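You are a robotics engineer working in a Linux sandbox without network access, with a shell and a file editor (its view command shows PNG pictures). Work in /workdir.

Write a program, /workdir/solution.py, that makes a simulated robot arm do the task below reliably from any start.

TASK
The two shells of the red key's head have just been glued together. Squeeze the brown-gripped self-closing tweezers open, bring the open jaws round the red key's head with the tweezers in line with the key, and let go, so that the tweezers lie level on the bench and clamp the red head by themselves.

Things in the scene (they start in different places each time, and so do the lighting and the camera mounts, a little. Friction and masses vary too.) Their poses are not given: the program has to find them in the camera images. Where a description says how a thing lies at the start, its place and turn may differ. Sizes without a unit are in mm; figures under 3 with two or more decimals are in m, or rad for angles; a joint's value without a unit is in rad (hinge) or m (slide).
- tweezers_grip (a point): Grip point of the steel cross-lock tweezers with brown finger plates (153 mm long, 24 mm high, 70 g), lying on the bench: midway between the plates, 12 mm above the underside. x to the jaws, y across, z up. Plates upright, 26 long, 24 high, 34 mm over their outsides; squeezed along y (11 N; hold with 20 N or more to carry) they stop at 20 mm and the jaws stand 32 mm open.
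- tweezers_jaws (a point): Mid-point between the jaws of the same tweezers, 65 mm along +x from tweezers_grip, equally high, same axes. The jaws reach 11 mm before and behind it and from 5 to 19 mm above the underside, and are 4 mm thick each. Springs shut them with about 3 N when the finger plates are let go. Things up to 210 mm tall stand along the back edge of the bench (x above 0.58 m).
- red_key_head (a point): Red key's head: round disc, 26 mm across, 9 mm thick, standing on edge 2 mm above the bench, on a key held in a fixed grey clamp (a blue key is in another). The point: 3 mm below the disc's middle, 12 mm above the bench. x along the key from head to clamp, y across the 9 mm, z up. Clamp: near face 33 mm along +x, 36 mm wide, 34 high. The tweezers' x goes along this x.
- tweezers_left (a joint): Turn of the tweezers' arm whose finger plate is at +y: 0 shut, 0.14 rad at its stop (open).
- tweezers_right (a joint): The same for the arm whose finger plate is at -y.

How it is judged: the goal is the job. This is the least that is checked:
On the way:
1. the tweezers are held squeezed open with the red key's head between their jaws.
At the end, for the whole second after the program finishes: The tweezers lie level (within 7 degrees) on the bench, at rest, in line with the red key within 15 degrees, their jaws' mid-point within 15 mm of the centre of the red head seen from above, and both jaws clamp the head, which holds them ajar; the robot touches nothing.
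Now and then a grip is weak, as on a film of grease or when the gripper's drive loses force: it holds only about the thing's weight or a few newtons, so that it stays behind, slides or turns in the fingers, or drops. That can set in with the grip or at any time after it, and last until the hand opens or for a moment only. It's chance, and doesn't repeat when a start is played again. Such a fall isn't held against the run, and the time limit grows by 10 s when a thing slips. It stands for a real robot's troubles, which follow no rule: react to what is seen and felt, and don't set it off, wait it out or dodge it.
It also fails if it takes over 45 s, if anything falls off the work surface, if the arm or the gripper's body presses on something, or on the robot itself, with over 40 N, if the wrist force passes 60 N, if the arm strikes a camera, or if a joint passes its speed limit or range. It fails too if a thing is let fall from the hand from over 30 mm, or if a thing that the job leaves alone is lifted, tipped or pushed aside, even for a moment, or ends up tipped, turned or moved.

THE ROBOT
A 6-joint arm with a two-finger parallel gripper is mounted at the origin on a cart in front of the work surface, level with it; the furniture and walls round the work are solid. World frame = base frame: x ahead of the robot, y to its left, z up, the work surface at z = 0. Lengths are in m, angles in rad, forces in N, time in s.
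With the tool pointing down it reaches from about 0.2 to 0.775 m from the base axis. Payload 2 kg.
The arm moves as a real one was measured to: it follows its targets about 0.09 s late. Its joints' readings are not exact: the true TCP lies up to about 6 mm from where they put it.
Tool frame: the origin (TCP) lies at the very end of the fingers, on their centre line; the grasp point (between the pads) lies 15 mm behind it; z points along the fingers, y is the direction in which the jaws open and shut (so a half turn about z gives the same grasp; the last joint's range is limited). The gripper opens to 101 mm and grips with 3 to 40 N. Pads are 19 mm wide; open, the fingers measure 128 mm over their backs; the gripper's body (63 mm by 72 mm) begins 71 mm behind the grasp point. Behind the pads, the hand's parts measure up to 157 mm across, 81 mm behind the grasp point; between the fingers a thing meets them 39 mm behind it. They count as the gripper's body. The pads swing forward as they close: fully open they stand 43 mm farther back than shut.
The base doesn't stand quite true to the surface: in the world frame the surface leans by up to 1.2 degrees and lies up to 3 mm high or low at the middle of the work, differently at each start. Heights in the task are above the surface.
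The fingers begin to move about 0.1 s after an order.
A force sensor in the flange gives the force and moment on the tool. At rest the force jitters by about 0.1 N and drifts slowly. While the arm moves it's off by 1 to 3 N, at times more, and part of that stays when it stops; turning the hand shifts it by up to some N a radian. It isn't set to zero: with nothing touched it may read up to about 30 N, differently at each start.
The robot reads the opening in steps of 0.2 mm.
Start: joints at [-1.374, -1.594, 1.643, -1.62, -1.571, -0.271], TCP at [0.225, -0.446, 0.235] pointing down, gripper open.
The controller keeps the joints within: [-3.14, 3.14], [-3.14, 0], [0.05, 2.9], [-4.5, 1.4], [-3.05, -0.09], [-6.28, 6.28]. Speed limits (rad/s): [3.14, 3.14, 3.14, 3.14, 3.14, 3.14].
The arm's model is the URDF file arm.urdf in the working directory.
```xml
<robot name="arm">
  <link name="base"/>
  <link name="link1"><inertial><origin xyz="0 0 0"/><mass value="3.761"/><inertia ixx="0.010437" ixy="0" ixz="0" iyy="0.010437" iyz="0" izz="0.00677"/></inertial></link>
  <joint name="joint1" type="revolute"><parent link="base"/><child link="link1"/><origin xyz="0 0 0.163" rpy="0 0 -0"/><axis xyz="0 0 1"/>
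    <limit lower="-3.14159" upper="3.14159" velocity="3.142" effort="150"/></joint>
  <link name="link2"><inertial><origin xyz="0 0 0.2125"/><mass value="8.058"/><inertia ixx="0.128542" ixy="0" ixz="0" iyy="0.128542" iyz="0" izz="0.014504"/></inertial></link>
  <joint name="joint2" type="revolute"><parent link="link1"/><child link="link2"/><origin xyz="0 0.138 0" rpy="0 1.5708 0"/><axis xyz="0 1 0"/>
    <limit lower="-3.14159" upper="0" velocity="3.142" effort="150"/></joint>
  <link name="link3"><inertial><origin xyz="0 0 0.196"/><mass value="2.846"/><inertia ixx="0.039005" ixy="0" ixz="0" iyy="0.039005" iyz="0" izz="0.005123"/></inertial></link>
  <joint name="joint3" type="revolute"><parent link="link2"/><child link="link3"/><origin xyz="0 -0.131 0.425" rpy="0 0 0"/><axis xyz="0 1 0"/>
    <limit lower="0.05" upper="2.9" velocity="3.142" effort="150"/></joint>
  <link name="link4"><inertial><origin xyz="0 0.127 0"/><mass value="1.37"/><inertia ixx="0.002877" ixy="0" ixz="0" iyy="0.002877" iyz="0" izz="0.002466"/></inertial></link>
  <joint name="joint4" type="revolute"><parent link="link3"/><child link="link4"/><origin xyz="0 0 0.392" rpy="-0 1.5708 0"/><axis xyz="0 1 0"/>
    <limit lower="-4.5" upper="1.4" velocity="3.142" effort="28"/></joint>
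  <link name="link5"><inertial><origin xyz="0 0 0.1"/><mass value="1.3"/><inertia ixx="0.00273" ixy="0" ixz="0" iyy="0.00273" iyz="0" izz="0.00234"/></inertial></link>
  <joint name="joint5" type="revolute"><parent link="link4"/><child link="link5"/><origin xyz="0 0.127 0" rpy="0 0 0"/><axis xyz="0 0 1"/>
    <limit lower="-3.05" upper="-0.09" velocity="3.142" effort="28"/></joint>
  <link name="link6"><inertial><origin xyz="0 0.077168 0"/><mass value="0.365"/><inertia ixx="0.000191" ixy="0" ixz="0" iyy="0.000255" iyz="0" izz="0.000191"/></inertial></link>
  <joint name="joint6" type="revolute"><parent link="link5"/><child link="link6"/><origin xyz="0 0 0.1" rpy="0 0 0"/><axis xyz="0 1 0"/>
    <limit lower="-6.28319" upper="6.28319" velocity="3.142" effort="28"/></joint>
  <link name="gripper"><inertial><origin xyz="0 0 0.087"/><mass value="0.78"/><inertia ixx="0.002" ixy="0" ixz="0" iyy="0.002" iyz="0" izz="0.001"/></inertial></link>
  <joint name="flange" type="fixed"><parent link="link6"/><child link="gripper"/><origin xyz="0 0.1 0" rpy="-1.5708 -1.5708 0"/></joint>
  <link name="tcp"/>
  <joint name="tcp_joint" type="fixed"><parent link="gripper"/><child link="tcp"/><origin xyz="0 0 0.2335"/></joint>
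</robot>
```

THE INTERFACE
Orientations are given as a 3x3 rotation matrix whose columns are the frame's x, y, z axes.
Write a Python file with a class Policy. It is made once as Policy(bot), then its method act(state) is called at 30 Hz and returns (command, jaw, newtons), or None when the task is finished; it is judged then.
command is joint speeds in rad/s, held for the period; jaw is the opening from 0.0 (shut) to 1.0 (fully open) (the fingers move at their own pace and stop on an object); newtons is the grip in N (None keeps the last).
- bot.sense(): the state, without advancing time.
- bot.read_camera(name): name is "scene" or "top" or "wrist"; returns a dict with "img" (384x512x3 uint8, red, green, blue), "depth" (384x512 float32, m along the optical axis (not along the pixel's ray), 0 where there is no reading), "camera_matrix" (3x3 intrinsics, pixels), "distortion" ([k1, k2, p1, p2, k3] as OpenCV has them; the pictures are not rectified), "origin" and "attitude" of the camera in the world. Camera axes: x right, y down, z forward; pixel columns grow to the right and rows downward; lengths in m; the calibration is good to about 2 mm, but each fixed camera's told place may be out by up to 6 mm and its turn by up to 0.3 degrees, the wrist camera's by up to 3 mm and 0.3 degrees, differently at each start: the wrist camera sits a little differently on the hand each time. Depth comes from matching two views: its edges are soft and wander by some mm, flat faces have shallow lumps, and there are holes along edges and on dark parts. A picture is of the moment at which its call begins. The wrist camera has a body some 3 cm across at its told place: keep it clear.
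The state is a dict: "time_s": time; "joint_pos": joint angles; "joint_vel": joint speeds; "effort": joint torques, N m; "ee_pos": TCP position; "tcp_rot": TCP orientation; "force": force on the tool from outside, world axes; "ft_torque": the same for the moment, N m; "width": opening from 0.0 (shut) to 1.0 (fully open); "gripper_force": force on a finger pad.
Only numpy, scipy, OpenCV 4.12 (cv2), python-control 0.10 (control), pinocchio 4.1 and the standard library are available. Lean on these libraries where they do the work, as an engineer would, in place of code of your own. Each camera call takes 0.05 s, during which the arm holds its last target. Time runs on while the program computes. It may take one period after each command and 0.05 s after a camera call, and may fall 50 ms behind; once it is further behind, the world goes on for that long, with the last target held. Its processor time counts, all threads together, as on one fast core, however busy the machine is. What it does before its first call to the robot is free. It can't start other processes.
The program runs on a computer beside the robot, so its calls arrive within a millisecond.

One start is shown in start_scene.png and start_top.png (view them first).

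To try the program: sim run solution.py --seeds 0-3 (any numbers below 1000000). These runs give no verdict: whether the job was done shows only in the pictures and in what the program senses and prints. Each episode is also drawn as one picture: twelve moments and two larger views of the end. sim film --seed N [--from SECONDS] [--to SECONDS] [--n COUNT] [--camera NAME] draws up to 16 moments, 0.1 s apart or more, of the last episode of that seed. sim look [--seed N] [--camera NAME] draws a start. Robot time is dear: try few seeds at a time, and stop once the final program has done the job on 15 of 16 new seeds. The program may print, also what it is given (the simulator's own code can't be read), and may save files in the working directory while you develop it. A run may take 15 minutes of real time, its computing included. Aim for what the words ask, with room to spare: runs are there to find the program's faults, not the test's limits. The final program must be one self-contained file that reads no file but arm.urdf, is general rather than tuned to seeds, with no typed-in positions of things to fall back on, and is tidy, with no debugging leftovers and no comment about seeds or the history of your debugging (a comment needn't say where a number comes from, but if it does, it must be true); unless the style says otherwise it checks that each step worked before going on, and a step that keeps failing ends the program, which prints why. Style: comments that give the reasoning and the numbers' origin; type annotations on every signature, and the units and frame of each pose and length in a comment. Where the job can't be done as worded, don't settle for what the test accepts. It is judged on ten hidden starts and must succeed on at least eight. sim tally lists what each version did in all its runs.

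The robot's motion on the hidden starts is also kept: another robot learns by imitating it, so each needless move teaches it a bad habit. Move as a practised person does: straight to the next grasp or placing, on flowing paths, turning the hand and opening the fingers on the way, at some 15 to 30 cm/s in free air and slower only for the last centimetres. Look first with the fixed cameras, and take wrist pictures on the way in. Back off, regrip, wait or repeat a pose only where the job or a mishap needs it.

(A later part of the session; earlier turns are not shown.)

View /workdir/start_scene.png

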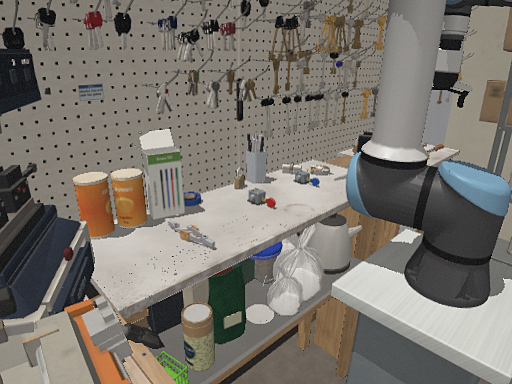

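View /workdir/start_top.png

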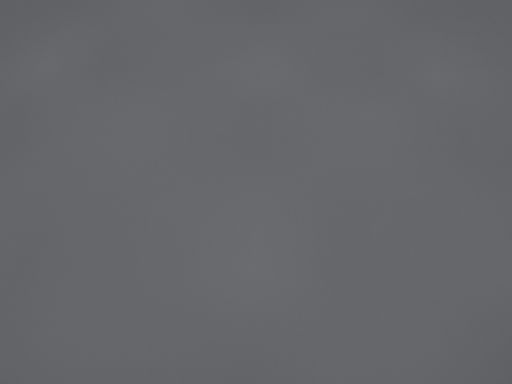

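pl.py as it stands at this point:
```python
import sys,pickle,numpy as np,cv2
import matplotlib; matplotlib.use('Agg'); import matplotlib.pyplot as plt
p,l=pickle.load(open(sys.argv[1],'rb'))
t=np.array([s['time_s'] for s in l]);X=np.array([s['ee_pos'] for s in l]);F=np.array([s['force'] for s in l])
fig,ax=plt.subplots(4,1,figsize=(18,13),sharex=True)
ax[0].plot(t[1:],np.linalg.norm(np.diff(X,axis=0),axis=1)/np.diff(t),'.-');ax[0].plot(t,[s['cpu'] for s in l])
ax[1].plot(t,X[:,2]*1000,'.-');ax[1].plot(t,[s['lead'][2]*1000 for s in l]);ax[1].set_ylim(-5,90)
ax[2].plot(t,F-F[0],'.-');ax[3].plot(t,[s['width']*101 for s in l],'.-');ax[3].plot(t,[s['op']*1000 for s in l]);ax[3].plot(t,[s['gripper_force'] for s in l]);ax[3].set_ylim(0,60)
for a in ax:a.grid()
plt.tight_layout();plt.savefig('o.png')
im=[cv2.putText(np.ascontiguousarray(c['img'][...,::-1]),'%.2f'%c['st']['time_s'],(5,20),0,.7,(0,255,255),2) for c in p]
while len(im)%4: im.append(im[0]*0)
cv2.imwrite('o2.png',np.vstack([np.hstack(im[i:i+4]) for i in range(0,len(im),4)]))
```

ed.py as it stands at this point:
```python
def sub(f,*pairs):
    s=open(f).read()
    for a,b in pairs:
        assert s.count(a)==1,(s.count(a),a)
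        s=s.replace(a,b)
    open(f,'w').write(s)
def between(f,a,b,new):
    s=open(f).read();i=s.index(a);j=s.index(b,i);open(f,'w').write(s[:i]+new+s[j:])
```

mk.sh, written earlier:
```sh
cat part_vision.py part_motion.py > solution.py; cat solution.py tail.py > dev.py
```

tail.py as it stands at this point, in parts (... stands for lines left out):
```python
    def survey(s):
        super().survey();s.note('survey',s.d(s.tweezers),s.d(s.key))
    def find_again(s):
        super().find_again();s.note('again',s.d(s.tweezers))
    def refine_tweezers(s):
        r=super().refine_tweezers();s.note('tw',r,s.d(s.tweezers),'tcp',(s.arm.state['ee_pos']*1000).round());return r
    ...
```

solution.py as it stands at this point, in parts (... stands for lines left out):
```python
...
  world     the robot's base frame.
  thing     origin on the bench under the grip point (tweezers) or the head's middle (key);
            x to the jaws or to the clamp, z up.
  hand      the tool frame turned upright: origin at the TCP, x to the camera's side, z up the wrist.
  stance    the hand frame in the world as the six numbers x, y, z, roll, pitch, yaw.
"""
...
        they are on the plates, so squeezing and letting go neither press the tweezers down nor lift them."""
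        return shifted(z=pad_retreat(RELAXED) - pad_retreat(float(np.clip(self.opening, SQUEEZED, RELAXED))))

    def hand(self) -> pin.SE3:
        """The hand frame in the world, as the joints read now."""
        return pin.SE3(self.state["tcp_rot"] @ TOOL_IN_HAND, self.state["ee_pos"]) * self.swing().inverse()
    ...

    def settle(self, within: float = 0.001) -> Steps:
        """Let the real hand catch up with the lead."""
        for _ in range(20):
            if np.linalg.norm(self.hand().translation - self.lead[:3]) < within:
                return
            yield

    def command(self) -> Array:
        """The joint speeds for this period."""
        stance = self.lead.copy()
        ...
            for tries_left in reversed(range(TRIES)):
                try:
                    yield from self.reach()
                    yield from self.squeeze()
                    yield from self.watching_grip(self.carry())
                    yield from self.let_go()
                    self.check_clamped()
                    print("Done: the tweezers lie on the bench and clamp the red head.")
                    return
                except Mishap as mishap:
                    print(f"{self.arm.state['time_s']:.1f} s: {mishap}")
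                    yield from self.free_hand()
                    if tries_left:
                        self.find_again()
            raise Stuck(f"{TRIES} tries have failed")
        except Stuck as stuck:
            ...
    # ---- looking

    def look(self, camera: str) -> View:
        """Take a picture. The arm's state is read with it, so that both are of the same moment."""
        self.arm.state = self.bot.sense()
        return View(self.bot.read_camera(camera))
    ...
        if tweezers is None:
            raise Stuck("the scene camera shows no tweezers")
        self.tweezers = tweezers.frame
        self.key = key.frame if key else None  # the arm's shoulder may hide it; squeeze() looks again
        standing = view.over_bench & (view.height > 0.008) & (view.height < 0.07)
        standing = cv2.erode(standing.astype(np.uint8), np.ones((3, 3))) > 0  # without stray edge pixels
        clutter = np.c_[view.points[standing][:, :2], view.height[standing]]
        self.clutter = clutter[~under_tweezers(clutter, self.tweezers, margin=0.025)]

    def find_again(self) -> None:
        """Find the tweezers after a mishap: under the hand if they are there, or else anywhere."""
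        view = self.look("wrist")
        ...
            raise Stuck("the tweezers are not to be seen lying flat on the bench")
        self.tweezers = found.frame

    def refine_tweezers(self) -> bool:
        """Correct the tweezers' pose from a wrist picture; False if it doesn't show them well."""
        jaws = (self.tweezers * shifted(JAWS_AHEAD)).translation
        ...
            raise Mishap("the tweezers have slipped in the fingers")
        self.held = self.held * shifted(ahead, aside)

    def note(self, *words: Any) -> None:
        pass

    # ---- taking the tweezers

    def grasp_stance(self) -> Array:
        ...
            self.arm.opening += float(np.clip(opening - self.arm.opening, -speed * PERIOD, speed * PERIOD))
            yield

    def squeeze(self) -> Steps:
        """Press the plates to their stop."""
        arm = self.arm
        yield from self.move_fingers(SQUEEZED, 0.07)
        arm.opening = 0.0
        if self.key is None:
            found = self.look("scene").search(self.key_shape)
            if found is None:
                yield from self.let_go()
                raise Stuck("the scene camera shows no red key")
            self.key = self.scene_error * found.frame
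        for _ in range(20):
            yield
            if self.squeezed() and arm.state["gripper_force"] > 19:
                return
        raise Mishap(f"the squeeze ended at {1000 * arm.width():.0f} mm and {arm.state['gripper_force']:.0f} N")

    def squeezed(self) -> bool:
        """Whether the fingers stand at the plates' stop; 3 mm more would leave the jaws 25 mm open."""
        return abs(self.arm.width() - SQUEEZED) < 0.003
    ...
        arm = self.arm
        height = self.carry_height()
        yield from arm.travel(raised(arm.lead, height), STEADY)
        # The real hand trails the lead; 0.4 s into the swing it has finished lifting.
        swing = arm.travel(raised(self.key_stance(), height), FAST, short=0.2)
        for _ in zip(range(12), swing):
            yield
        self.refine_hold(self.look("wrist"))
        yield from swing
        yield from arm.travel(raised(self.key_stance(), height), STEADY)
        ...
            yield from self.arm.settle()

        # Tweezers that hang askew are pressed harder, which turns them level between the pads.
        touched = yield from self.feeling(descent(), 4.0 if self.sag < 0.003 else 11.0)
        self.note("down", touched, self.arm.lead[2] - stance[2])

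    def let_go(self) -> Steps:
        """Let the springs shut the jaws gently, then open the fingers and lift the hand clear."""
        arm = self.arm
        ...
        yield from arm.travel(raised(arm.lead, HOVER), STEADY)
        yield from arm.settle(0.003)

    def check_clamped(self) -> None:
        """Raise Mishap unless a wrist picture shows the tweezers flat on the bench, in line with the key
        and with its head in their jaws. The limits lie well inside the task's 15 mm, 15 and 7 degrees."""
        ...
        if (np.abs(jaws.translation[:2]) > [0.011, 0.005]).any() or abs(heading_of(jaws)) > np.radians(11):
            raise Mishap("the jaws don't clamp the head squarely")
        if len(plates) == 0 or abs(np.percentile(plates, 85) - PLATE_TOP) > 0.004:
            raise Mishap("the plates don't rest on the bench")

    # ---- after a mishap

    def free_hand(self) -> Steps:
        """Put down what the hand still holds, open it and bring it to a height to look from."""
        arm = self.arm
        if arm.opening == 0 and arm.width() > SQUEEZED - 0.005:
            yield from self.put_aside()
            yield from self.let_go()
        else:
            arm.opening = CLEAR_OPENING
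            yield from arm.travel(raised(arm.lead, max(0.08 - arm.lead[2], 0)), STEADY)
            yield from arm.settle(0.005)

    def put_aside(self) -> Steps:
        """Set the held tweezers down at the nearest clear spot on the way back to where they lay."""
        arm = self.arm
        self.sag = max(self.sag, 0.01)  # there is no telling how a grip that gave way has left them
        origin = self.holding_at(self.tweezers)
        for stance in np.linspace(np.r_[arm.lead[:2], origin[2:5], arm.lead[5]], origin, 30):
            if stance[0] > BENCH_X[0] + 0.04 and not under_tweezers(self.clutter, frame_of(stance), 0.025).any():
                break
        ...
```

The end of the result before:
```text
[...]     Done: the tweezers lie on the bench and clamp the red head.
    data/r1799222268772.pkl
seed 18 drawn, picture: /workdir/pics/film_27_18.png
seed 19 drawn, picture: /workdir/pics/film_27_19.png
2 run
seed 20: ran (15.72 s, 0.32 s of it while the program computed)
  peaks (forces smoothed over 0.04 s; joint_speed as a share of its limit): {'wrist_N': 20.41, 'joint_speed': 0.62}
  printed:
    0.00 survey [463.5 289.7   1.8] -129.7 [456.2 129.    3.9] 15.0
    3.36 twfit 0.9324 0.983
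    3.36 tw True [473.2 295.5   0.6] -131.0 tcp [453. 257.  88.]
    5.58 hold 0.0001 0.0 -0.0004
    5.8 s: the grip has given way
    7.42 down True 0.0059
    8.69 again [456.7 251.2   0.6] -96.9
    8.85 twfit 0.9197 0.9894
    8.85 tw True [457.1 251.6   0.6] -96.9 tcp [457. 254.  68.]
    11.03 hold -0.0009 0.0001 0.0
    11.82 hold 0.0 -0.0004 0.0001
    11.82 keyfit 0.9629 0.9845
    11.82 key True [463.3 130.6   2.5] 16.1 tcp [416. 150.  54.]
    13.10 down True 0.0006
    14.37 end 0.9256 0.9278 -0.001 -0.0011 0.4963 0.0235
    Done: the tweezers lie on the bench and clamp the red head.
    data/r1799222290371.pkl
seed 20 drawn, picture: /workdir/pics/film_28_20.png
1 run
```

```bash
cd /workdir; python3 pl.py data/r1799222247713.pkl; cp o.png a.png; cp o2.png a2.png; python3 pl.py data/r1799222269338.pkl; sim film --seed 17 --from 4.8 --to 9.5 --n 16 --camera wrist
```

View /workdir/a.png

View /workdir/a2.png

View /workdir/o.png

```text
picture: /workdir/pics/part_0_17.png
```

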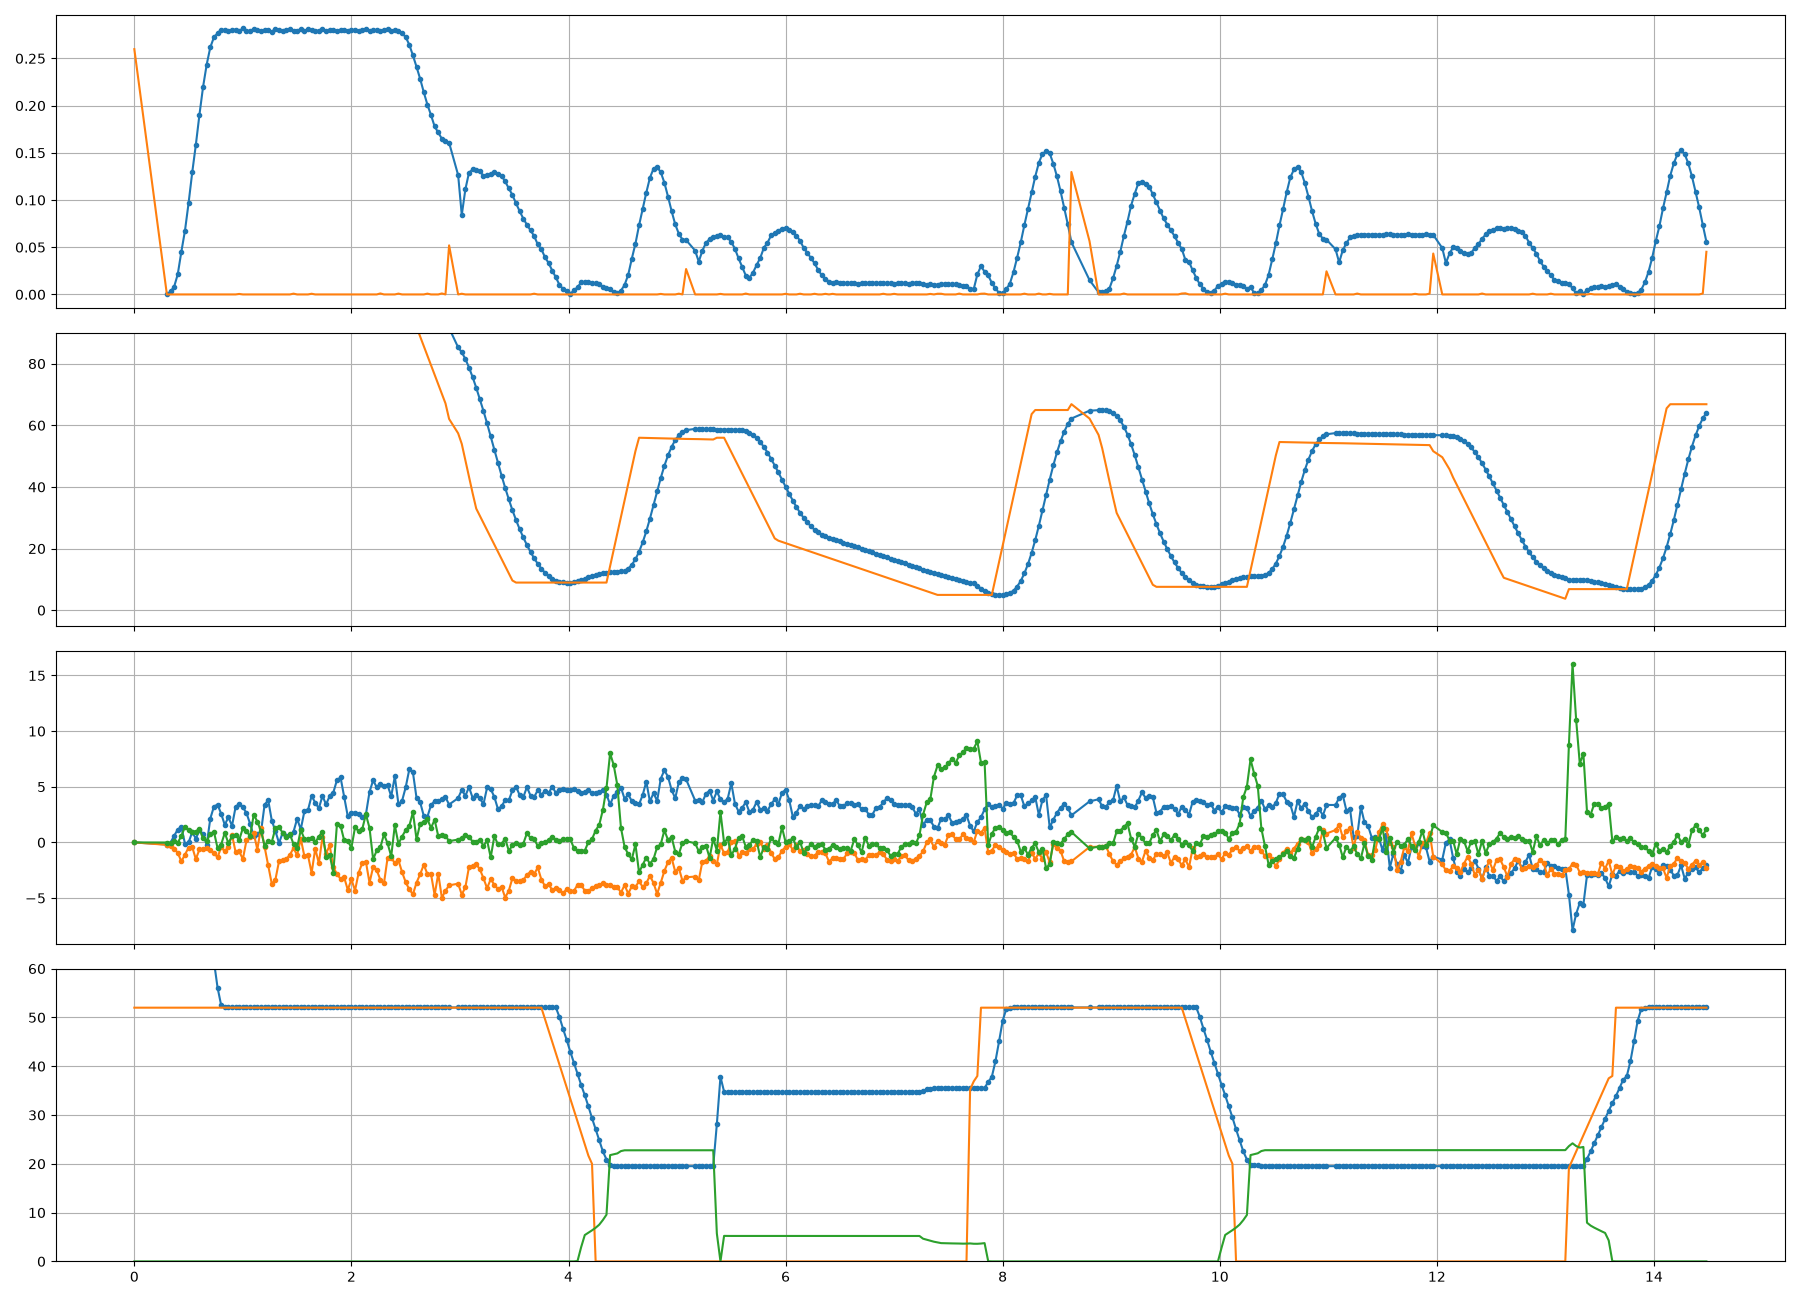

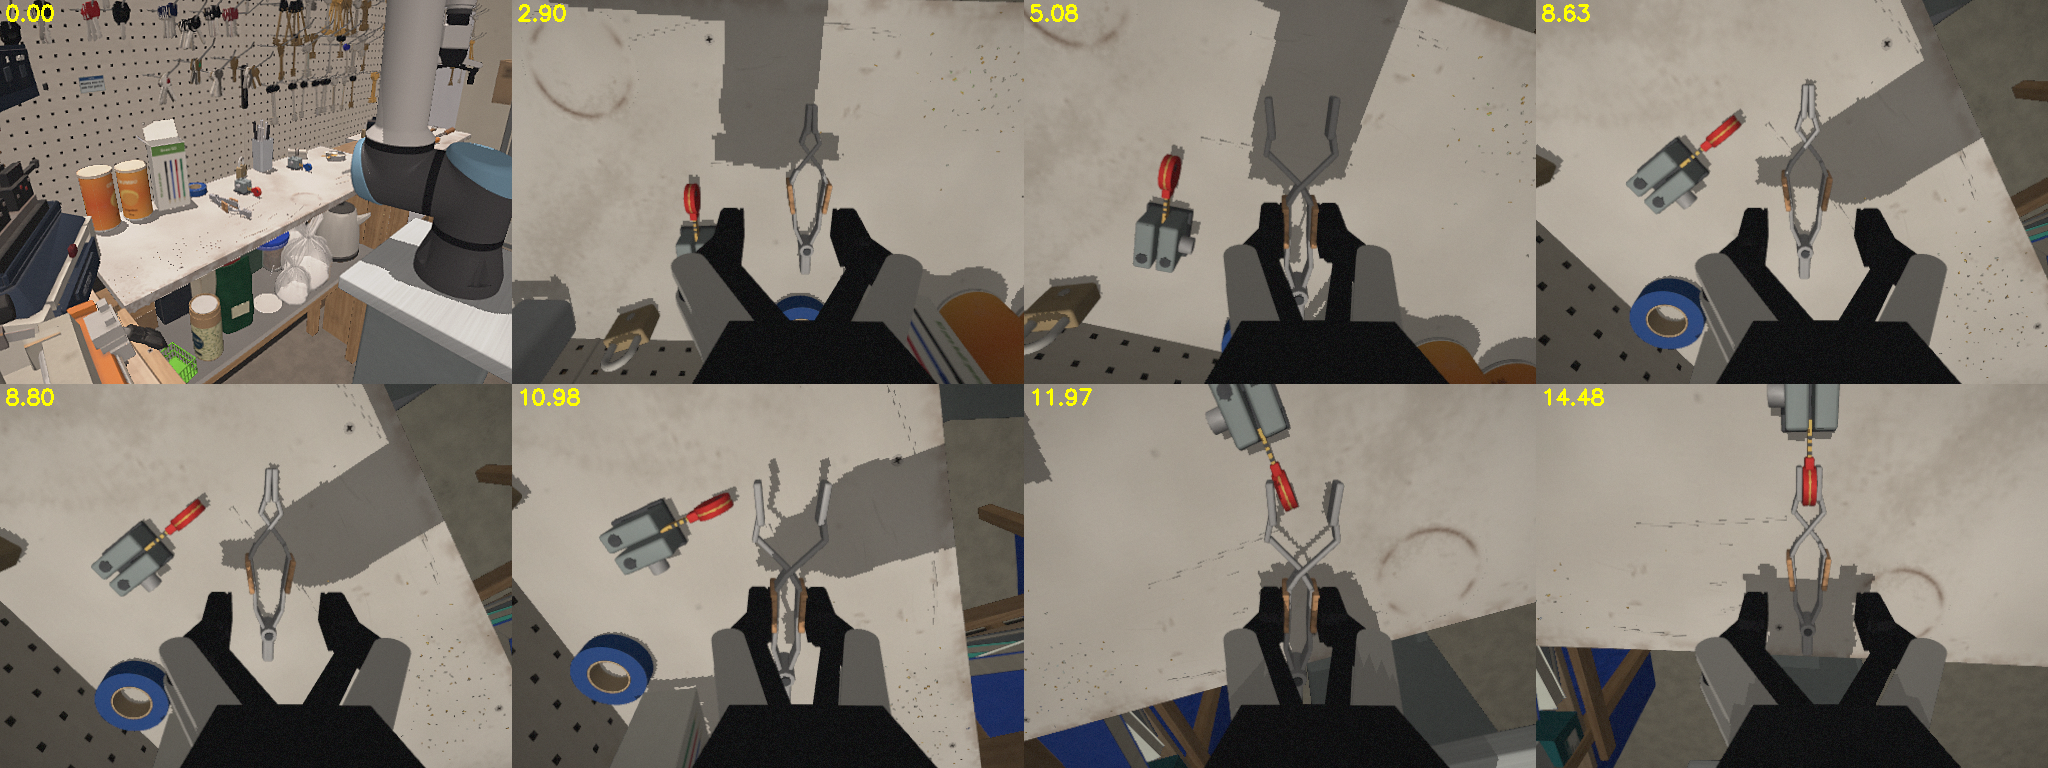

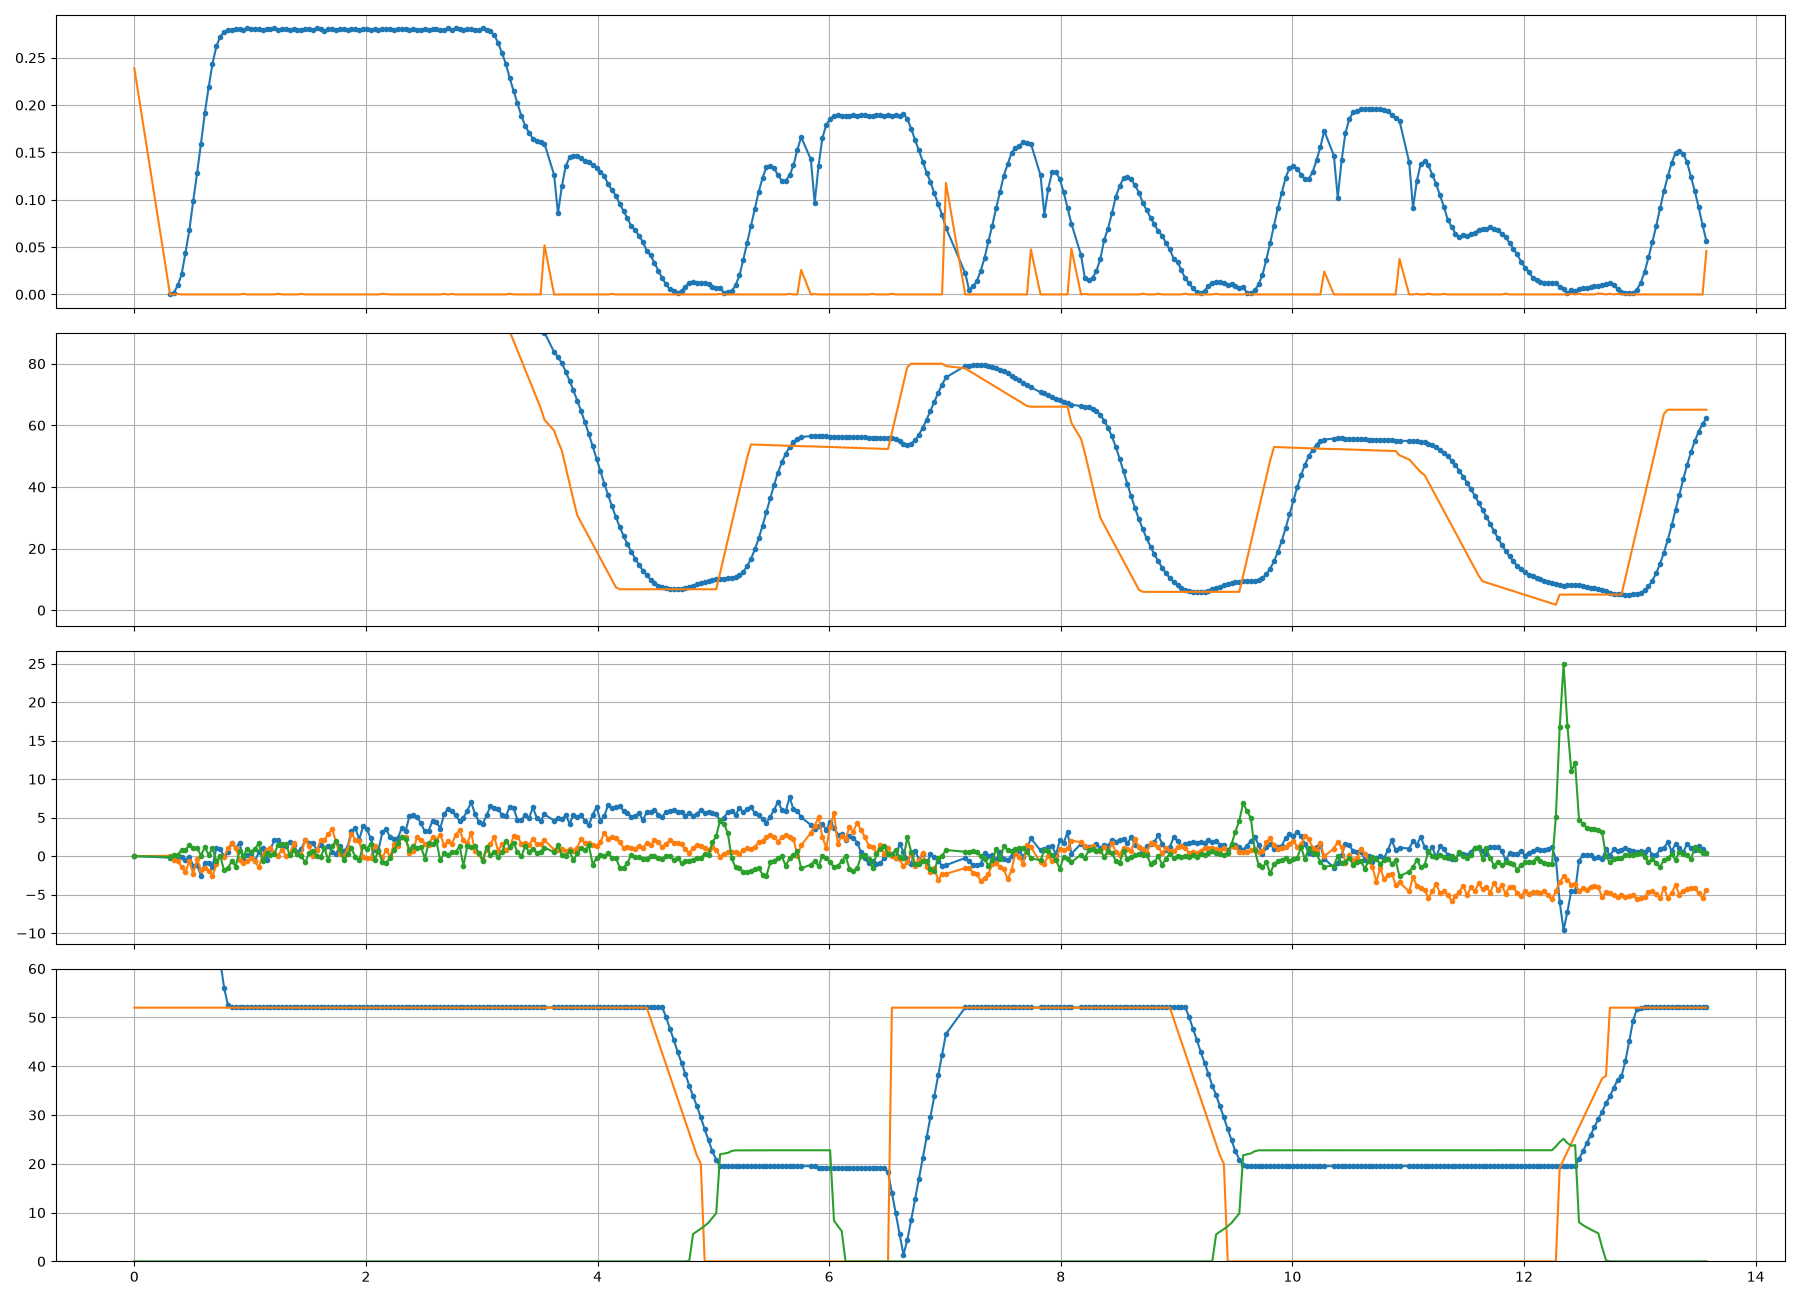

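```bash
cd /workdir; python3 - <<'E'
from ed import *
import re
M='part_motion.py';V='part_vision.py'
between(M,'    def find_again','    def refine_tweezers','''    def find_again(self) -> Steps:
        """Find the tweezers after a mishap: under the hand, or else with the scene camera. Failing
        that, rise, which widens the one view and clears the other, and look once more."""
        for rise in (0.0, 0.1):
            yield from self.arm.travel(raised(self.arm.lead, rise), FAST)
            yield from self.arm.settle(0.005)
            view = self.look("wrist")
            found = (view.search(self.shut_shape) or view.search(self.ajar_shape)
                     or self.look("scene").search(self.shut_shape))
            if found is not None:
                self.tweezers = found.frame
                return
        raise Stuck("the tweezers are not to be seen lying flat on the bench")

''')
between(M,'    def squeeze(','    def squeezed','''    def squeeze(self) -> Steps:
        """Press the plates to their stop. A squeeze that falls short is let go and tried once more."""
        arm = self.arm
        for _ in range(2):
            yield from self.move_fingers(SQUEEZED, 0.07)
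            arm.opening = 0.0
            for _ in range(15):  # the fingers start 0.1 s late and then need a few periods
                yield
                if self.squeezed() and arm.state["gripper_force"] > 19:
                    return
            outcome = f"the squeeze ended at {1000 * arm.width():.0f} mm and {arm.state['gripper_force']:.0f} N"
            yield from self.open_fingers()
        raise Mishap(outcome)

''')
between(M,'    def let_go','    def check_clamped','''    def open_fingers(self) -> Steps:
        """Let the springs shut the jaws gently, then open the fingers clear of the plates."""
        arm = self.arm
        arm.opening = max(arm.width() - 0.002, 0.0)
        yield from self.move_fingers(RELAXED, 0.05)
        arm.opening = CLEAR_OPENING
        for _ in range(30):
            if arm.width() > RELAXED:
                return
            yield
        raise Stuck("the fingers don't open")

    def let_go(self) -> Steps:
        """Leave the tweezers where they are and lift the hand clear."""
        self.tweezers = self.arm.hand() * self.held
        yield from self.open_fingers()
        yield from self.arm.travel(raised(self.arm.lead, HOVER), STEADY)
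        yield from self.arm.settle(0.003)

''')
between(M,'    def free_hand','    def put_aside','''    def free_hand(self) -> Steps:
        """Put down what the hand still holds, open it and bring it to a height to look from."""
        arm = self.arm
        if arm.opening == 0:
            for _ in range(8):  # fingers that have lost the plates either meet or catch another part
                if arm.width() > SQUEEZED - 0.003 or arm.width() < 0.003:
                    break
                yield
            if arm.width() >= 0.003:
                yield from self.put_aside()
                yield from self.let_go()
                return
        arm.opening = CLEAR_OPENING
        rise = max(self.tweezers.translation[2] + HOVER - arm.lead[2], 0)
        yield from arm.travel(raised(arm.lead, rise), STEADY)

''')
sub(M,('''                        self.find_again()''','''                        yield from self.find_again()'''),
('''                    yield from self.squeeze()
''','''                    if self.key is None:
                        self.find_key()
                    yield from self.squeeze()
'''),
('the arm\'s shoulder may hide it; squeeze() looks again','the arm\'s shoulder may hide it for now'),
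('''    def find_again''','''    def find_key(self) -> None:
        """Look for the key again, now that the arm has swung its shoulder out of the scene camera's view."""
        found = self.look("scene").search(self.key_shape)
        if found is None:
            raise Stuck("the scene camera shows no red key")
        self.key = self.scene_error * found.frame

    def find_again'''),
('''        # The real hand trails the lead; 0.4 s into the swing it has finished lifting.
''','''        # The swing begins while the real hand, which trails the lead, is still lifting. Once it is up,
        # and before it passes over anything, a picture shows whether the tweezers came along.
'''),
('''        for _ in zip(range(12), swing):
            yield
''','''        for _ in range(20):
            if arm.hand().translation[2] > arm.lead[2] - 0.003:
                break
            next(swing, None)
            yield
'''),
('touched = yield from self.feeling(descent(), 4.0 if','yield from self.feeling(descent(), 5.5 if'),
('''                    print("Done: the tweezers lie on the bench and clamp the red head.")
''',''),
('''            raise Mishap("the plates don't rest on the bench")
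''','''            raise Mishap("the plates don't rest on the bench")
        print(f"Done: the jaws clamp the red head {1000 * np.linalg.norm(jaws.translation[:2]):.1f} mm from its "
              f"middle and {np.degrees(abs(heading_of(jaws))):.1f} degrees off the key's line.")
'''),
('''    def note(self, *words: Any) -> None:
        pass

''',''),
('''    def hand(self) -> pin.SE3:''','''    def hand(self) -> pin.SE3:'''),
('''        """Take a picture. The arm's state is read with it, so that both are of the same moment."""''','''        """Take a picture. The arm's state is read with it, so that both are of the same moment."""'''),
)
s=open(M).read();s=re.sub(r'.*self\.note\(.*\n','',s);open(M,'w').write(s)
sub(V,('origin at the TCP, x to the camera\'s side, z up the wrist.','x to the camera\'s side, z up the wrist, origin at the\n            TCP but for the pads\' swing (see Arm.swing).'))
sub('tail.py',("super().find_again();s.note","yield from super().find_again();s.note"))
E
sh mk.sh; cat solution.py | sed -n '255,720p'; awk 'length>120' solution.py
```

```text
        # The floor keeps a drawing that is almost wholly hidden from scoring well.
        score = (cv2.matchTemplate(self.layers[window], drawing, cv2.TM_CCORR)
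                 / np.sqrt(np.maximum(shown, 0.15 * energy.sum())))
        i, j = np.unravel_index(score[1:-1, 1:-1].argmax(), np.subtract(score.shape, 2))
        i, j = i + 1, j + 1
        shift = np.array([j + vertex(score[i, j - 1:j + 2]), i + vertex(score[i - 1:i + 2, j])]) - self.slack
        under = self.layers[window][i:i + rows, j:j + columns]
        around = cv2.dilate((energy > 0.01).astype(np.uint8), np.ones((9, 9))) > 0
        fit = score[i, j] / np.sqrt((under[around] ** 2).sum() + 1e-6)
        frame = frame_on_bench(self.view.plane, self.place + shift * self.cell, heading)
        return Sighting(frame, float(fit), float(shown[i, j] / energy.sum()))

    def near(self, heading: float, step: float) -> Sighting:
        """The best pose, found by climbing from `heading` in steps of `step`."""
        fits = [self.at(heading + k * step).fit for k in (-1, 0, 1)]
        for _ in range(8):
            way = int(np.argmax(fits)) - 1
            if way == 0:
                break
            heading += way * step
            new = self.at(heading + way * step).fit
            fits = fits[1:] + [new] if way > 0 else [new] + fits[:2]
        return self.at(heading + vertex(fits) * step)

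    def both_ways(self, heading: float, step: float) -> list[Sighting]:
        """The best poses near `heading` and end for end."""
        return [self.near(heading, step), self.near(heading + np.pi, step)]

    def outline_fit(self, sighting: Sighting) -> float:
        """Correlation of the drawing's silhouette with how much darker than the bench the picture is."""
        grey = self._on_grid(cv2.cvtColor(self.view.picture["img"], cv2.COLOR_RGB2GRAY)) + 1
        bench = cv2.morphologyEx(grey, cv2.MORPH_CLOSE, np.ones((int(0.04 / self.cell) | 1,) * 2))
        darkness = np.minimum(1 - grey / bench, 0.4)
        drawing, corner = self._draw(heading_of(sighting.frame))
        silhouette = cv2.GaussianBlur((drawing[..., 0] > 0).astype(np.float32), (0, 0), 0.7)
        column, row = corner + np.rint((sighting.frame.translation[:2] - self.place) / self.cell).astype(int)
        window = np.pad(darkness, 2)[row:row + len(silhouette) + 4, column:column + silhouette.shape[1] + 4]
        return float(cv2.matchTemplate(window, silhouette, cv2.TM_CCOEFF_NORMED).max())


def vertex(values: Any) -> float:
    """Where the parabola through three values at -1, 0 and 1 peaks, kept within that range."""
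    left, middle, right = values
    return float(np.clip((right - left) / max(2 * (2 * middle - left - right), 1e-9), -1, 1))


# ======================================================================================= moving

PERIOD = 1 / 30
STROKE = 0.101  # the gripper's full opening
TOOL_IN_HAND = np.diag([1.0, -1.0, -1.0])
CAMERA = np.array([0.0975, 0.0138, 0.173])  # hand frame, as read_camera tells it
WRIST = np.array([0.0, 0.0, 0.3335])  # hand frame, joint 6 in the URDF
FAST, STEADY, CAREFUL, CREEP = 0.28, 0.16, 0.07, 0.012  # m/s
TURN_RATE = 1.7  # rad/s; with the base's turn added, joint 6 stays under its 3.14 rad/s


def frame_of(stance: Array) -> pin.SE3:
    """A stance as a frame in the world."""
    return pin.SE3(pin.rpy.rpyToMatrix(stance[3:]), stance[:3])


def shifted(x: float = 0.0, y: float = 0.0, z: float = 0.0) -> pin.SE3:
    """A pure translation."""
    return pin.SE3(np.eye(3), np.array([x, y, z]))


def tilted(roll: float = 0.0, pitch: float = 0.0) -> pin.SE3:
    """A pure turn about x and y."""
    return pin.SE3(pin.rpy.rpyToMatrix(roll, pitch, 0.0), np.zeros(3))


def raised(stance: Array, height: float) -> Array:
    """The stance moved up by `height`."""
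    return stance + [0, 0, height, 0, 0, 0]


def overreach(stance: Array) -> Array:
    """How far (world x, y) the wrist camera or the heel of held tweezers would stand out of free space.

    The camera's centre keeps 25 mm (its radius and a margin) from the things along the back edge,
    and stays on this side of the key machine beyond the bench's left end. Higher up it keeps farther
    forward: the pegboard's hooks were seen to reach to about x = 0.5 from a height of about 0.32 up.
    """
    hand = frame_of(stance)
    camera, heel = hand.act(CAMERA), hand.act(np.array([-JAW_TIP, 0, 0]))
    back = np.interp(camera[2], [0.27, 0.31], [BENCH_X[1] - 0.025, 0.48])
    return np.maximum([max(camera[0] - back, heel[0] - BENCH_X[1] + 0.01), camera[1] - BENCH_Y[1] - 0.02], 0)


def crowding(stance: Array) -> float:
    """Sum of squares (m^2) of the overreach and of how far the wrist, taken as 60 mm in radius, would
    stand in among the keys that hang at the back."""
    wrist = frame_of(stance).act(WRIST)
    return float((overreach(stance) ** 2).sum() + max(wrist[0] + 0.06 - BENCH_X[1], 0) ** 2)


def pad_retreat(opening: float) -> float:
    """How far behind the TCP the fingers end. They swing on links; links of 55 mm that start 3.2 mm
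    off centre give the stated 43 mm at full opening."""
    return 0.055 - float(np.sqrt(0.055 ** 2 - (opening / 2 + 0.0032) ** 2))


class Arm:
    """Moves the hand along straight legs. Two running means round the corners between the legs and
    smooth the starts and stops, so a leg's end may be changed at any moment."""
    MEANS = (9, 4)  # their lengths in periods

    def __init__(self, model: pin.Model, state: dict[str, Any]) -> None:
        self.model, self.data, self.tcp = model, model.createData(), model.getFrameId("tcp")
        self.state = state
        self.joints = np.array(state["joint_pos"], float)  # the controller's present target
        self.opening = STROKE  # the fingers' order
        self.allowed = np.zeros(2)  # overreach (world x, y) that the present move's ends need anyway
        self.lead = np.zeros(6)  # stance that the hand is led to, before smoothing
        self.means: list[deque] = []
        self.halt()

    def swing(self) -> pin.SE3:
        """The TCP's frame in the hand frame. The TCP rises by as much as the pads swing forward while
        they are on the plates, so squeezing and letting go neither press the tweezers down nor lift them."""
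        return shifted(z=pad_retreat(RELAXED) - pad_retreat(float(np.clip(self.opening, SQUEEZED, RELAXED))))

    def hand(self) -> pin.SE3:
        """The hand frame in the world, as the joints read now."""
        return pin.SE3(self.state["tcp_rot"] @ TOOL_IN_HAND, self.state["ee_pos"]) * self.swing().inverse()

    def width(self) -> float:
        """The fingers' opening as it reads now."""
        return self.state["width"] * STROKE

    def halt(self) -> None:
        """Stop at once where the real hand is, so that it doesn't go on to catch up with its target."""
        hand = self.hand()
        angles = pin.rpy.matrixToRpy(hand.rotation)
        angles[2] = np.unwrap([self.lead[5], angles[2]])[1]
        self.lead = np.r_[hand.translation, angles]
        self.means = [deque([self.lead] * n, maxlen=n) for n in self.MEANS]

    def stance_for(self, hand: pin.SE3) -> Array:
        """A hand frame as a stance. Of the equivalent yaws it takes the one with the least turning from
        here to there and back to zero, which is about where the keys point and mid-range for joint 6."""
        roll, pitch, yaw = pin.rpy.matrixToRpy(hand.rotation)
        yaw = min(yaw + np.array([-2, 0, 2]) * np.pi, key=lambda y: abs(y - self.lead[5]) + abs(y))
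        return np.r_[hand.translation, roll, pitch, yaw]

    def travel(self, end: Array, speed: float, short: float = 0.0) -> Steps:
        """Lead straight towards the stance `end`, turning on the way, until `short` seconds remain."""
        while True:
            gap = end - self.lead
            seconds = max(np.linalg.norm(gap[:3]) / speed, np.abs(gap[3:]).max() / TURN_RATE)
            if seconds < short + PERIOD / 2:
                if short == 0:
                    self.lead = end.copy()
                return
            self.lead = self.lead + gap * min(PERIOD / seconds, 1)
            yield

    def settle(self, within: float = 0.001) -> Steps:
        """Let the real hand catch up with the lead."""
        for _ in range(20):
            if np.linalg.norm(self.hand().translation - self.lead[:3]) < within:
                return
            yield

    def command(self) -> Array:
        """The joint speeds for this period."""
        stance = self.lead.copy()
        stance[:2] -= np.maximum(overreach(stance) - self.allowed, 0)
        for mean in self.means:
            mean.append(stance)
            stance = np.mean(mean, axis=0)
        goal = frame_of(stance) * self.swing()
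        joints = self.joints.copy()
        for _ in range(2):  # Newton's method; the goal is at most a centimetre away
            jacobian = pin.computeFrameJacobian(self.model, self.data, joints, self.tcp, pin.LOCAL_WORLD_ALIGNED)
            now = pin.updateFramePlacement(self.model, self.data, self.tcp)
            error = np.r_[goal.translation - now.translation,
                          pin.log3(goal.rotation @ TOOL_IN_HAND @ now.rotation.T)]
            joints += np.linalg.solve(jacobian, error)
        speeds = (joints - self.joints) / PERIOD
        speeds /= max(1.0, np.abs(speeds).max() / 2.8)  # 90 % of the joints' limit
        self.joints += speeds * PERIOD
        return speeds


# ====================================================================================== the job

GRIP_FORCE = 26.0  # the pads then read a little over the 20 N that the task asks for
CLEAR_OPENING = 0.052  # 7 mm beside each plate, and no wider, for the things along the back edge
TIP_HEIGHT = 0.006  # of the finger tips over the bench: twice the wrist camera's error
HEADROOM = 0.013  # of the carried tweezers over what they pass
HOVER = 0.06  # height of the empty hand from which the wrist camera sees the whole tweezers
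TRIES = 4
# The top of the open jaws' ends in the tweezers' frame, as wrist depth pictures give it: their soft
# edges take 3 mm off the true 76 mm and 2 mm off the true 19 mm.
JAW_END_SEEN = np.array([0.073, 0.0, 0.017])
KNUCKLES = (0.054, 0.075)  # hand frame |y| and z of the fingers' widest part at CLEAR_OPENING, from wrist depth


class Mishap(Exception):
    """A step did not work, but can be tried again."""


class Stuck(Exception):
    """The job cannot go on."""


class Policy:
    """Runs the job as a generator that is advanced once per control period."""

    def __init__(self, bot: Any) -> None:
        cv2.setNumThreads(1)
        model = pin.buildModelFromUrdf("arm.urdf")
        self.shut_shape, self.ajar_shape = tweezers_shape(False), tweezers_shape(True)
        self.key_shape = key_shape()
        self.bot = bot
        self.arm = Arm(model, bot.sense())
        self.tweezers = pin.SE3.Identity()  # world frame, where they last lay; set by survey()
        self.key: Optional[pin.SE3] = None  # world frame
        self.held = pin.SE3.Identity()  # the tweezers' frame in the hand frame
        self.sag = 0.0  # how much lower than `held` says a part of them may hang
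        self.scene_error: Optional[pin.SE3] = None  # world shift from the scene camera's places to the wrist's
        self.clutter = np.zeros((0, 3))  # world x, y and height above the bench of what stands on it
        self.pushes: deque = deque(maxlen=12)  # the last force readings along the hand's z
        self.job = self.run()

    def act(self, state: dict[str, Any]) -> Optional[tuple[Array, float, float]]:
        """Advance the job by one period."""
        self.arm.state = state
        self.pushes.append(float(state["force"] @ -state["tcp_rot"][:, 2]))
        try:
            next(self.job)
        except StopIteration:
            return None
        return self.arm.command(), self.arm.opening / STROKE, GRIP_FORCE

    def run(self) -> Steps:
        """The whole job, with a new try after each mishap."""
        try:
            self.survey()
            for tries_left in reversed(range(TRIES)):
                try:
                    yield from self.reach()
                    if self.key is None:
                        self.find_key()
                    yield from self.squeeze()
                    yield from self.watching_grip(self.carry())
                    yield from self.let_go()
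                    self.check_clamped()
                    return
                except Mishap as mishap:
                    print(f"{self.arm.state['time_s']:.1f} s: {mishap}")
                    yield from self.free_hand()
                    if tries_left:
                        yield from self.find_again()
            raise Stuck(f"{TRIES} tries have failed")
        except Stuck as stuck:
            print(f"Giving up: {stuck}.")

    # ---- looking

    def look(self, camera: str) -> View:
        """Take a picture. The arm's state is read with it, so that both are of the same moment."""
        self.arm.state = self.bot.sense()
        return View(self.bot.read_camera(camera))

    def survey(self) -> None:
        """Find the tweezers, the key and all else on the bench with the scene camera."""
        view = self.look("scene")
        tweezers, key = view.search(self.shut_shape), view.search(self.key_shape)
        if tweezers is None:
            raise Stuck("the scene camera shows no tweezers")
        self.tweezers = tweezers.frame
        self.key = key.frame if key else None  # the arm's shoulder may hide it for now
        standing = view.over_bench & (view.height > 0.008) & (view.height < 0.07)
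        standing = cv2.erode(standing.astype(np.uint8), np.ones((3, 3))) > 0  # without stray edge pixels
        clutter = np.c_[view.points[standing][:, :2], view.height[standing]]
        self.clutter = clutter[~under_tweezers(clutter, self.tweezers, margin=0.025)]

    def find_key(self) -> None:
        """Look for the key again, now that the arm has swung its shoulder out of the scene camera's view."""
        found = self.look("scene").search(self.key_shape)
        if found is None:
            raise Stuck("the scene camera shows no red key")
        self.key = self.scene_error * found.frame

    def find_again(self) -> Steps:
        """Find the tweezers after a mishap: under the hand, or else with the scene camera. Failing
        that, rise, which widens the one view and clears the other, and look once more."""
        for rise in (0.0, 0.1):
            yield from self.arm.travel(raised(self.arm.lead, rise), FAST)
            yield from self.arm.settle(0.005)
            view = self.look("wrist")
            found = (view.search(self.shut_shape) or view.search(self.ajar_shape)
                     or self.look("scene").search(self.shut_shape))
            if found is not None:
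                self.tweezers = found.frame
                return
        raise Stuck("the tweezers are not to be seen lying flat on the bench")

    def refine_tweezers(self) -> bool:
        """Correct the tweezers' pose from a wrist picture; False if it doesn't show them well."""
        jaws = (self.tweezers * shifted(JAWS_AHEAD)).translation
        on_key = self.key is not None and np.linalg.norm(jaws - self.key.translation) < 0.015
        shape = self.ajar_shape if on_key else self.shut_shape
        matcher = Matcher(self.look("wrist"), shape, self.tweezers.translation[:2], 0.025, 0.0012)
        found = max(matcher.both_ways(heading_of(self.tweezers), np.radians(2.5)), key=lambda s: s.fit)
        if not found.convincing(least_seen=0.55):
            return False
        if self.scene_error is None:  # the scene camera is off by much the same for all that it showed
            self.scene_error = shifted(*(found.frame.translation - self.tweezers.translation))
            self.clutter[:, :2] += self.scene_error.translation[:2]
            if self.key is not None:
                self.key = self.scene_error * self.key
        self.tweezers = found.frame
        return True

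    def refine_key(self, view: View) -> bool:
        """Correct the key's pose from a wrist picture; False if it doesn't show enough of it. The head
        alone, a sixth of the drawing, would hardly give the heading."""
        matcher = Matcher(view, self.key_shape, self.key.translation[:2], 0.02, 0.001)
        found = matcher.near(heading_of(self.key), np.radians(3))
        if found.convincing(least_seen=0.3):
            self.key = found.frame
            return True
        return False

    def refine_hold(self, view: View) -> None:
        """Measure where the lifted jaws are in the hand. Raises Mishap if they have slipped far."""
        tweezers = self.arm.hand() * self.held
        lifted = view.points[view.measured & (view.height > CLAMP_TOP + 0.004)]
        x, y, z = ((lifted - tweezers.translation) @ tweezers.rotation).T
        tips = []
        for side in (1, -1):  # the open jaws' middles stand 18 mm to each side
            jaw = (x > 0.04) & (x < 0.1) & (np.abs(side * y - 0.019) < 0.011) & (z > -0.01) & (z < 0.05)
            if jaw.sum() < 40:
                self.sag = PLATE_TOP
                raise Mishap("the jaws are not where the hand should hold them")
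            end = np.percentile(x[jaw], 98)
            near_end = jaw & (x > end - 0.012)
            top = np.percentile(z[near_end], 70)
            tips.append([end, np.median(y[near_end & (z > top - 0.004)]), top])
        ahead, aside, above = np.mean(tips, axis=0) - JAW_END_SEEN
        self.sag = abs(above)  # jaws that have tipped up mean a heel that hangs low
        if self.sag > 0.008 or abs(ahead) > 0.01:
            raise Mishap("the tweezers have slipped in the fingers")
        self.held = self.held * shifted(ahead, aside)

    # ---- taking the tweezers

    def grasp_stance(self) -> Array:
        """The stance for taking the tweezers; also notes how they will then lie in the hand.

        Where tweezers or key lie far back, the hand leans towards the heel by just enough to keep the
        camera in free space at both, and rolls by up to 5 degrees to keep its knuckles off the things there.
        """
        across = np.sin(heading_of(self.tweezers))
        excess = self.tweezers.translation[0] + KNUCKLES[0] * abs(across) - (BENCH_X[1] - 0.005)
        roll = -np.sign(across) * np.clip(excess / KNUCKLES[1], 0, np.radians(5))
        middle = shifted(z=PLATE_TOP / 2)  # the hand leans and rolls about the plates' middles
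        places = [self.tweezers * middle * tilted(roll=roll)]
        if self.key is not None:
            places.append(self.key * shifted(-JAWS_AHEAD) * middle)
        # Leaning lowers one corner of the 19 mm wide pads, so the tips rise by as much.
        grasps = [tilted(pitch=-lean) * shifted(z=TIP_HEIGHT + 0.0095 * lean - PLATE_TOP / 2 - pad_retreat(RELAXED))
                  for lean in np.radians(np.arange(0, 21, 2))]
        grasp = min(grasps, key=lambda g: sum(crowding(self.arm.stance_for(place * g)) for place in places))
        self.held = (middle * grasp).inverse()  # without the roll: the squeeze lays the plates flat on the pads
        self.sag = 0.0
        stance = self.arm.stance_for(places[0] * grasp)
        self.arm.allowed = overreach(stance)
        return stance

    def reach(self) -> Steps:
        """Swing in over the tweezers, correcting the aim from the wrist, and lower the fingers beside them."""
        arm = self.arm
        arm.opening = CLEAR_OPENING
        stance = self.grasp_stance()
        away = arm.lead[:2] - stance[:2]
        if np.linalg.norm(away) > 0.1:
            # The turn is done 7 cm before the tweezers, where the path begins to bend down.
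            yield from arm.travel(stance + np.r_[away / np.linalg.norm(away) * 0.07, 0.11, 0, 0, 0], FAST)
        for _ in range(3):
            yield from arm.travel(raised(stance, HOVER), STEADY)
            if self.refine_tweezers():
                aim, stance = stance, self.grasp_stance()
                if abs(stance[5] - aim[5]) < 0.2:  # otherwise they lie end for end: turn and look again
                    break
            else:
                yield from arm.settle(0.005)
        else:
            raise Mishap("the wrist camera doesn't show the tweezers under the hand")
        yield from arm.travel(raised(stance, HOVER - 0.015), STEADY)
        if (yield from self.feeling(self.lower_to(stance), 8.0)):
            raise Mishap("the fingers met something on the way down")

    def lower_to(self, stance: Array) -> Steps:
        """The last centimetres down to `stance`."""
        yield from self.arm.travel(raised(stance, PLATE_TOP), STEADY)
        yield from self.arm.travel(stance, CAREFUL)
        yield from self.arm.settle(0.004)

    def feeling(self, steps: Iterator[None], limit: float) -> Steps:
        """Run `steps`, but halt and return True as soon as the hand is pushed up by `limit` newtons.
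        The sensor's offset is taken from the readings just before."""
        offset = np.median(self.pushes)
        for _ in steps:
            if min(self.pushes[-1], self.pushes[-2]) - offset > limit or self.pushes[-1] - offset > 2 * limit:
                self.arm.halt()
                return True
            yield
        return False

    def move_fingers(self, opening: float, speed: float) -> Steps:
        """Ramp the fingers' order, slowly enough for the arm to make up for the pads' swing."""
        while abs(opening - self.arm.opening) > 1e-6:
            self.arm.opening += float(np.clip(opening - self.arm.opening, -speed * PERIOD, speed * PERIOD))
            yield

    def squeeze(self) -> Steps:
        """Press the plates to their stop. A squeeze that falls short is let go and tried once more."""
        arm = self.arm
        for _ in range(2):
            yield from self.move_fingers(SQUEEZED, 0.07)
            arm.opening = 0.0
            for _ in range(15):  # the fingers start 0.1 s late and then need a few periods
                yield
                if self.squeezed() and arm.state["gripper_force"] > 19:
                    return
            outcome = f"the squeeze ended at {1000 * arm.width():.0f} mm and {arm.state['gripper_force']:.0f} N"
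            yield from self.open_fingers()
        raise Mishap(outcome)

    def squeezed(self) -> bool:
        """Whether the fingers stand at the plates' stop; 3 mm more would leave the jaws 25 mm open."""
        return abs(self.arm.width() - SQUEEZED) < 0.003

    # ---- putting them on the key

    def watching_grip(self, steps: Iterator[None]) -> Steps:
        """Run `steps`, raising Mishap if the fingers leave the plates' stop before the job is as good as done."""
        for _ in steps:
            if not self.squeezed() and not self.round_head():
                raise Mishap("the grip has given way" if self.arm.width() > SQUEEZED else "the tweezers slid out")
            yield

    def round_head(self) -> bool:
        """Whether the held jaws are so far down round the head that letting go would clamp it."""
        jaws = (self.key.inverse() * self.arm.hand() * self.held).act(np.array([JAWS_AHEAD, 0, 0]))
        return bool(np.linalg.norm(jaws[:2]) < 0.01 and jaws[2] < 0.014)

    def holding_at(self, tweezers: pin.SE3) -> Array:
        """The stance that puts the held tweezers at a frame in the world."""
        return self.arm.stance_for(tweezers * self.held.inverse())

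    def key_stance(self) -> Array:
        """The stance that has the tweezers on the bench with their jaws round the head."""
        # Near the bench's front edge the jaws go up to 6 mm farther on, to keep the plates on the bench.
        overhang = BENCH_X[0] - (self.key * shifted(-JAWS_AHEAD)).translation[0]
        stance = self.holding_at(self.key * shifted(float(np.clip(overhang, 0, 0.006)) - JAWS_AHEAD))
        self.arm.allowed = np.maximum(self.arm.allowed, overreach(stance))
        return stance

    def carry_height(self) -> float:
        """The height above the bench that clears the clamps and anything taller on the way to the key."""
```

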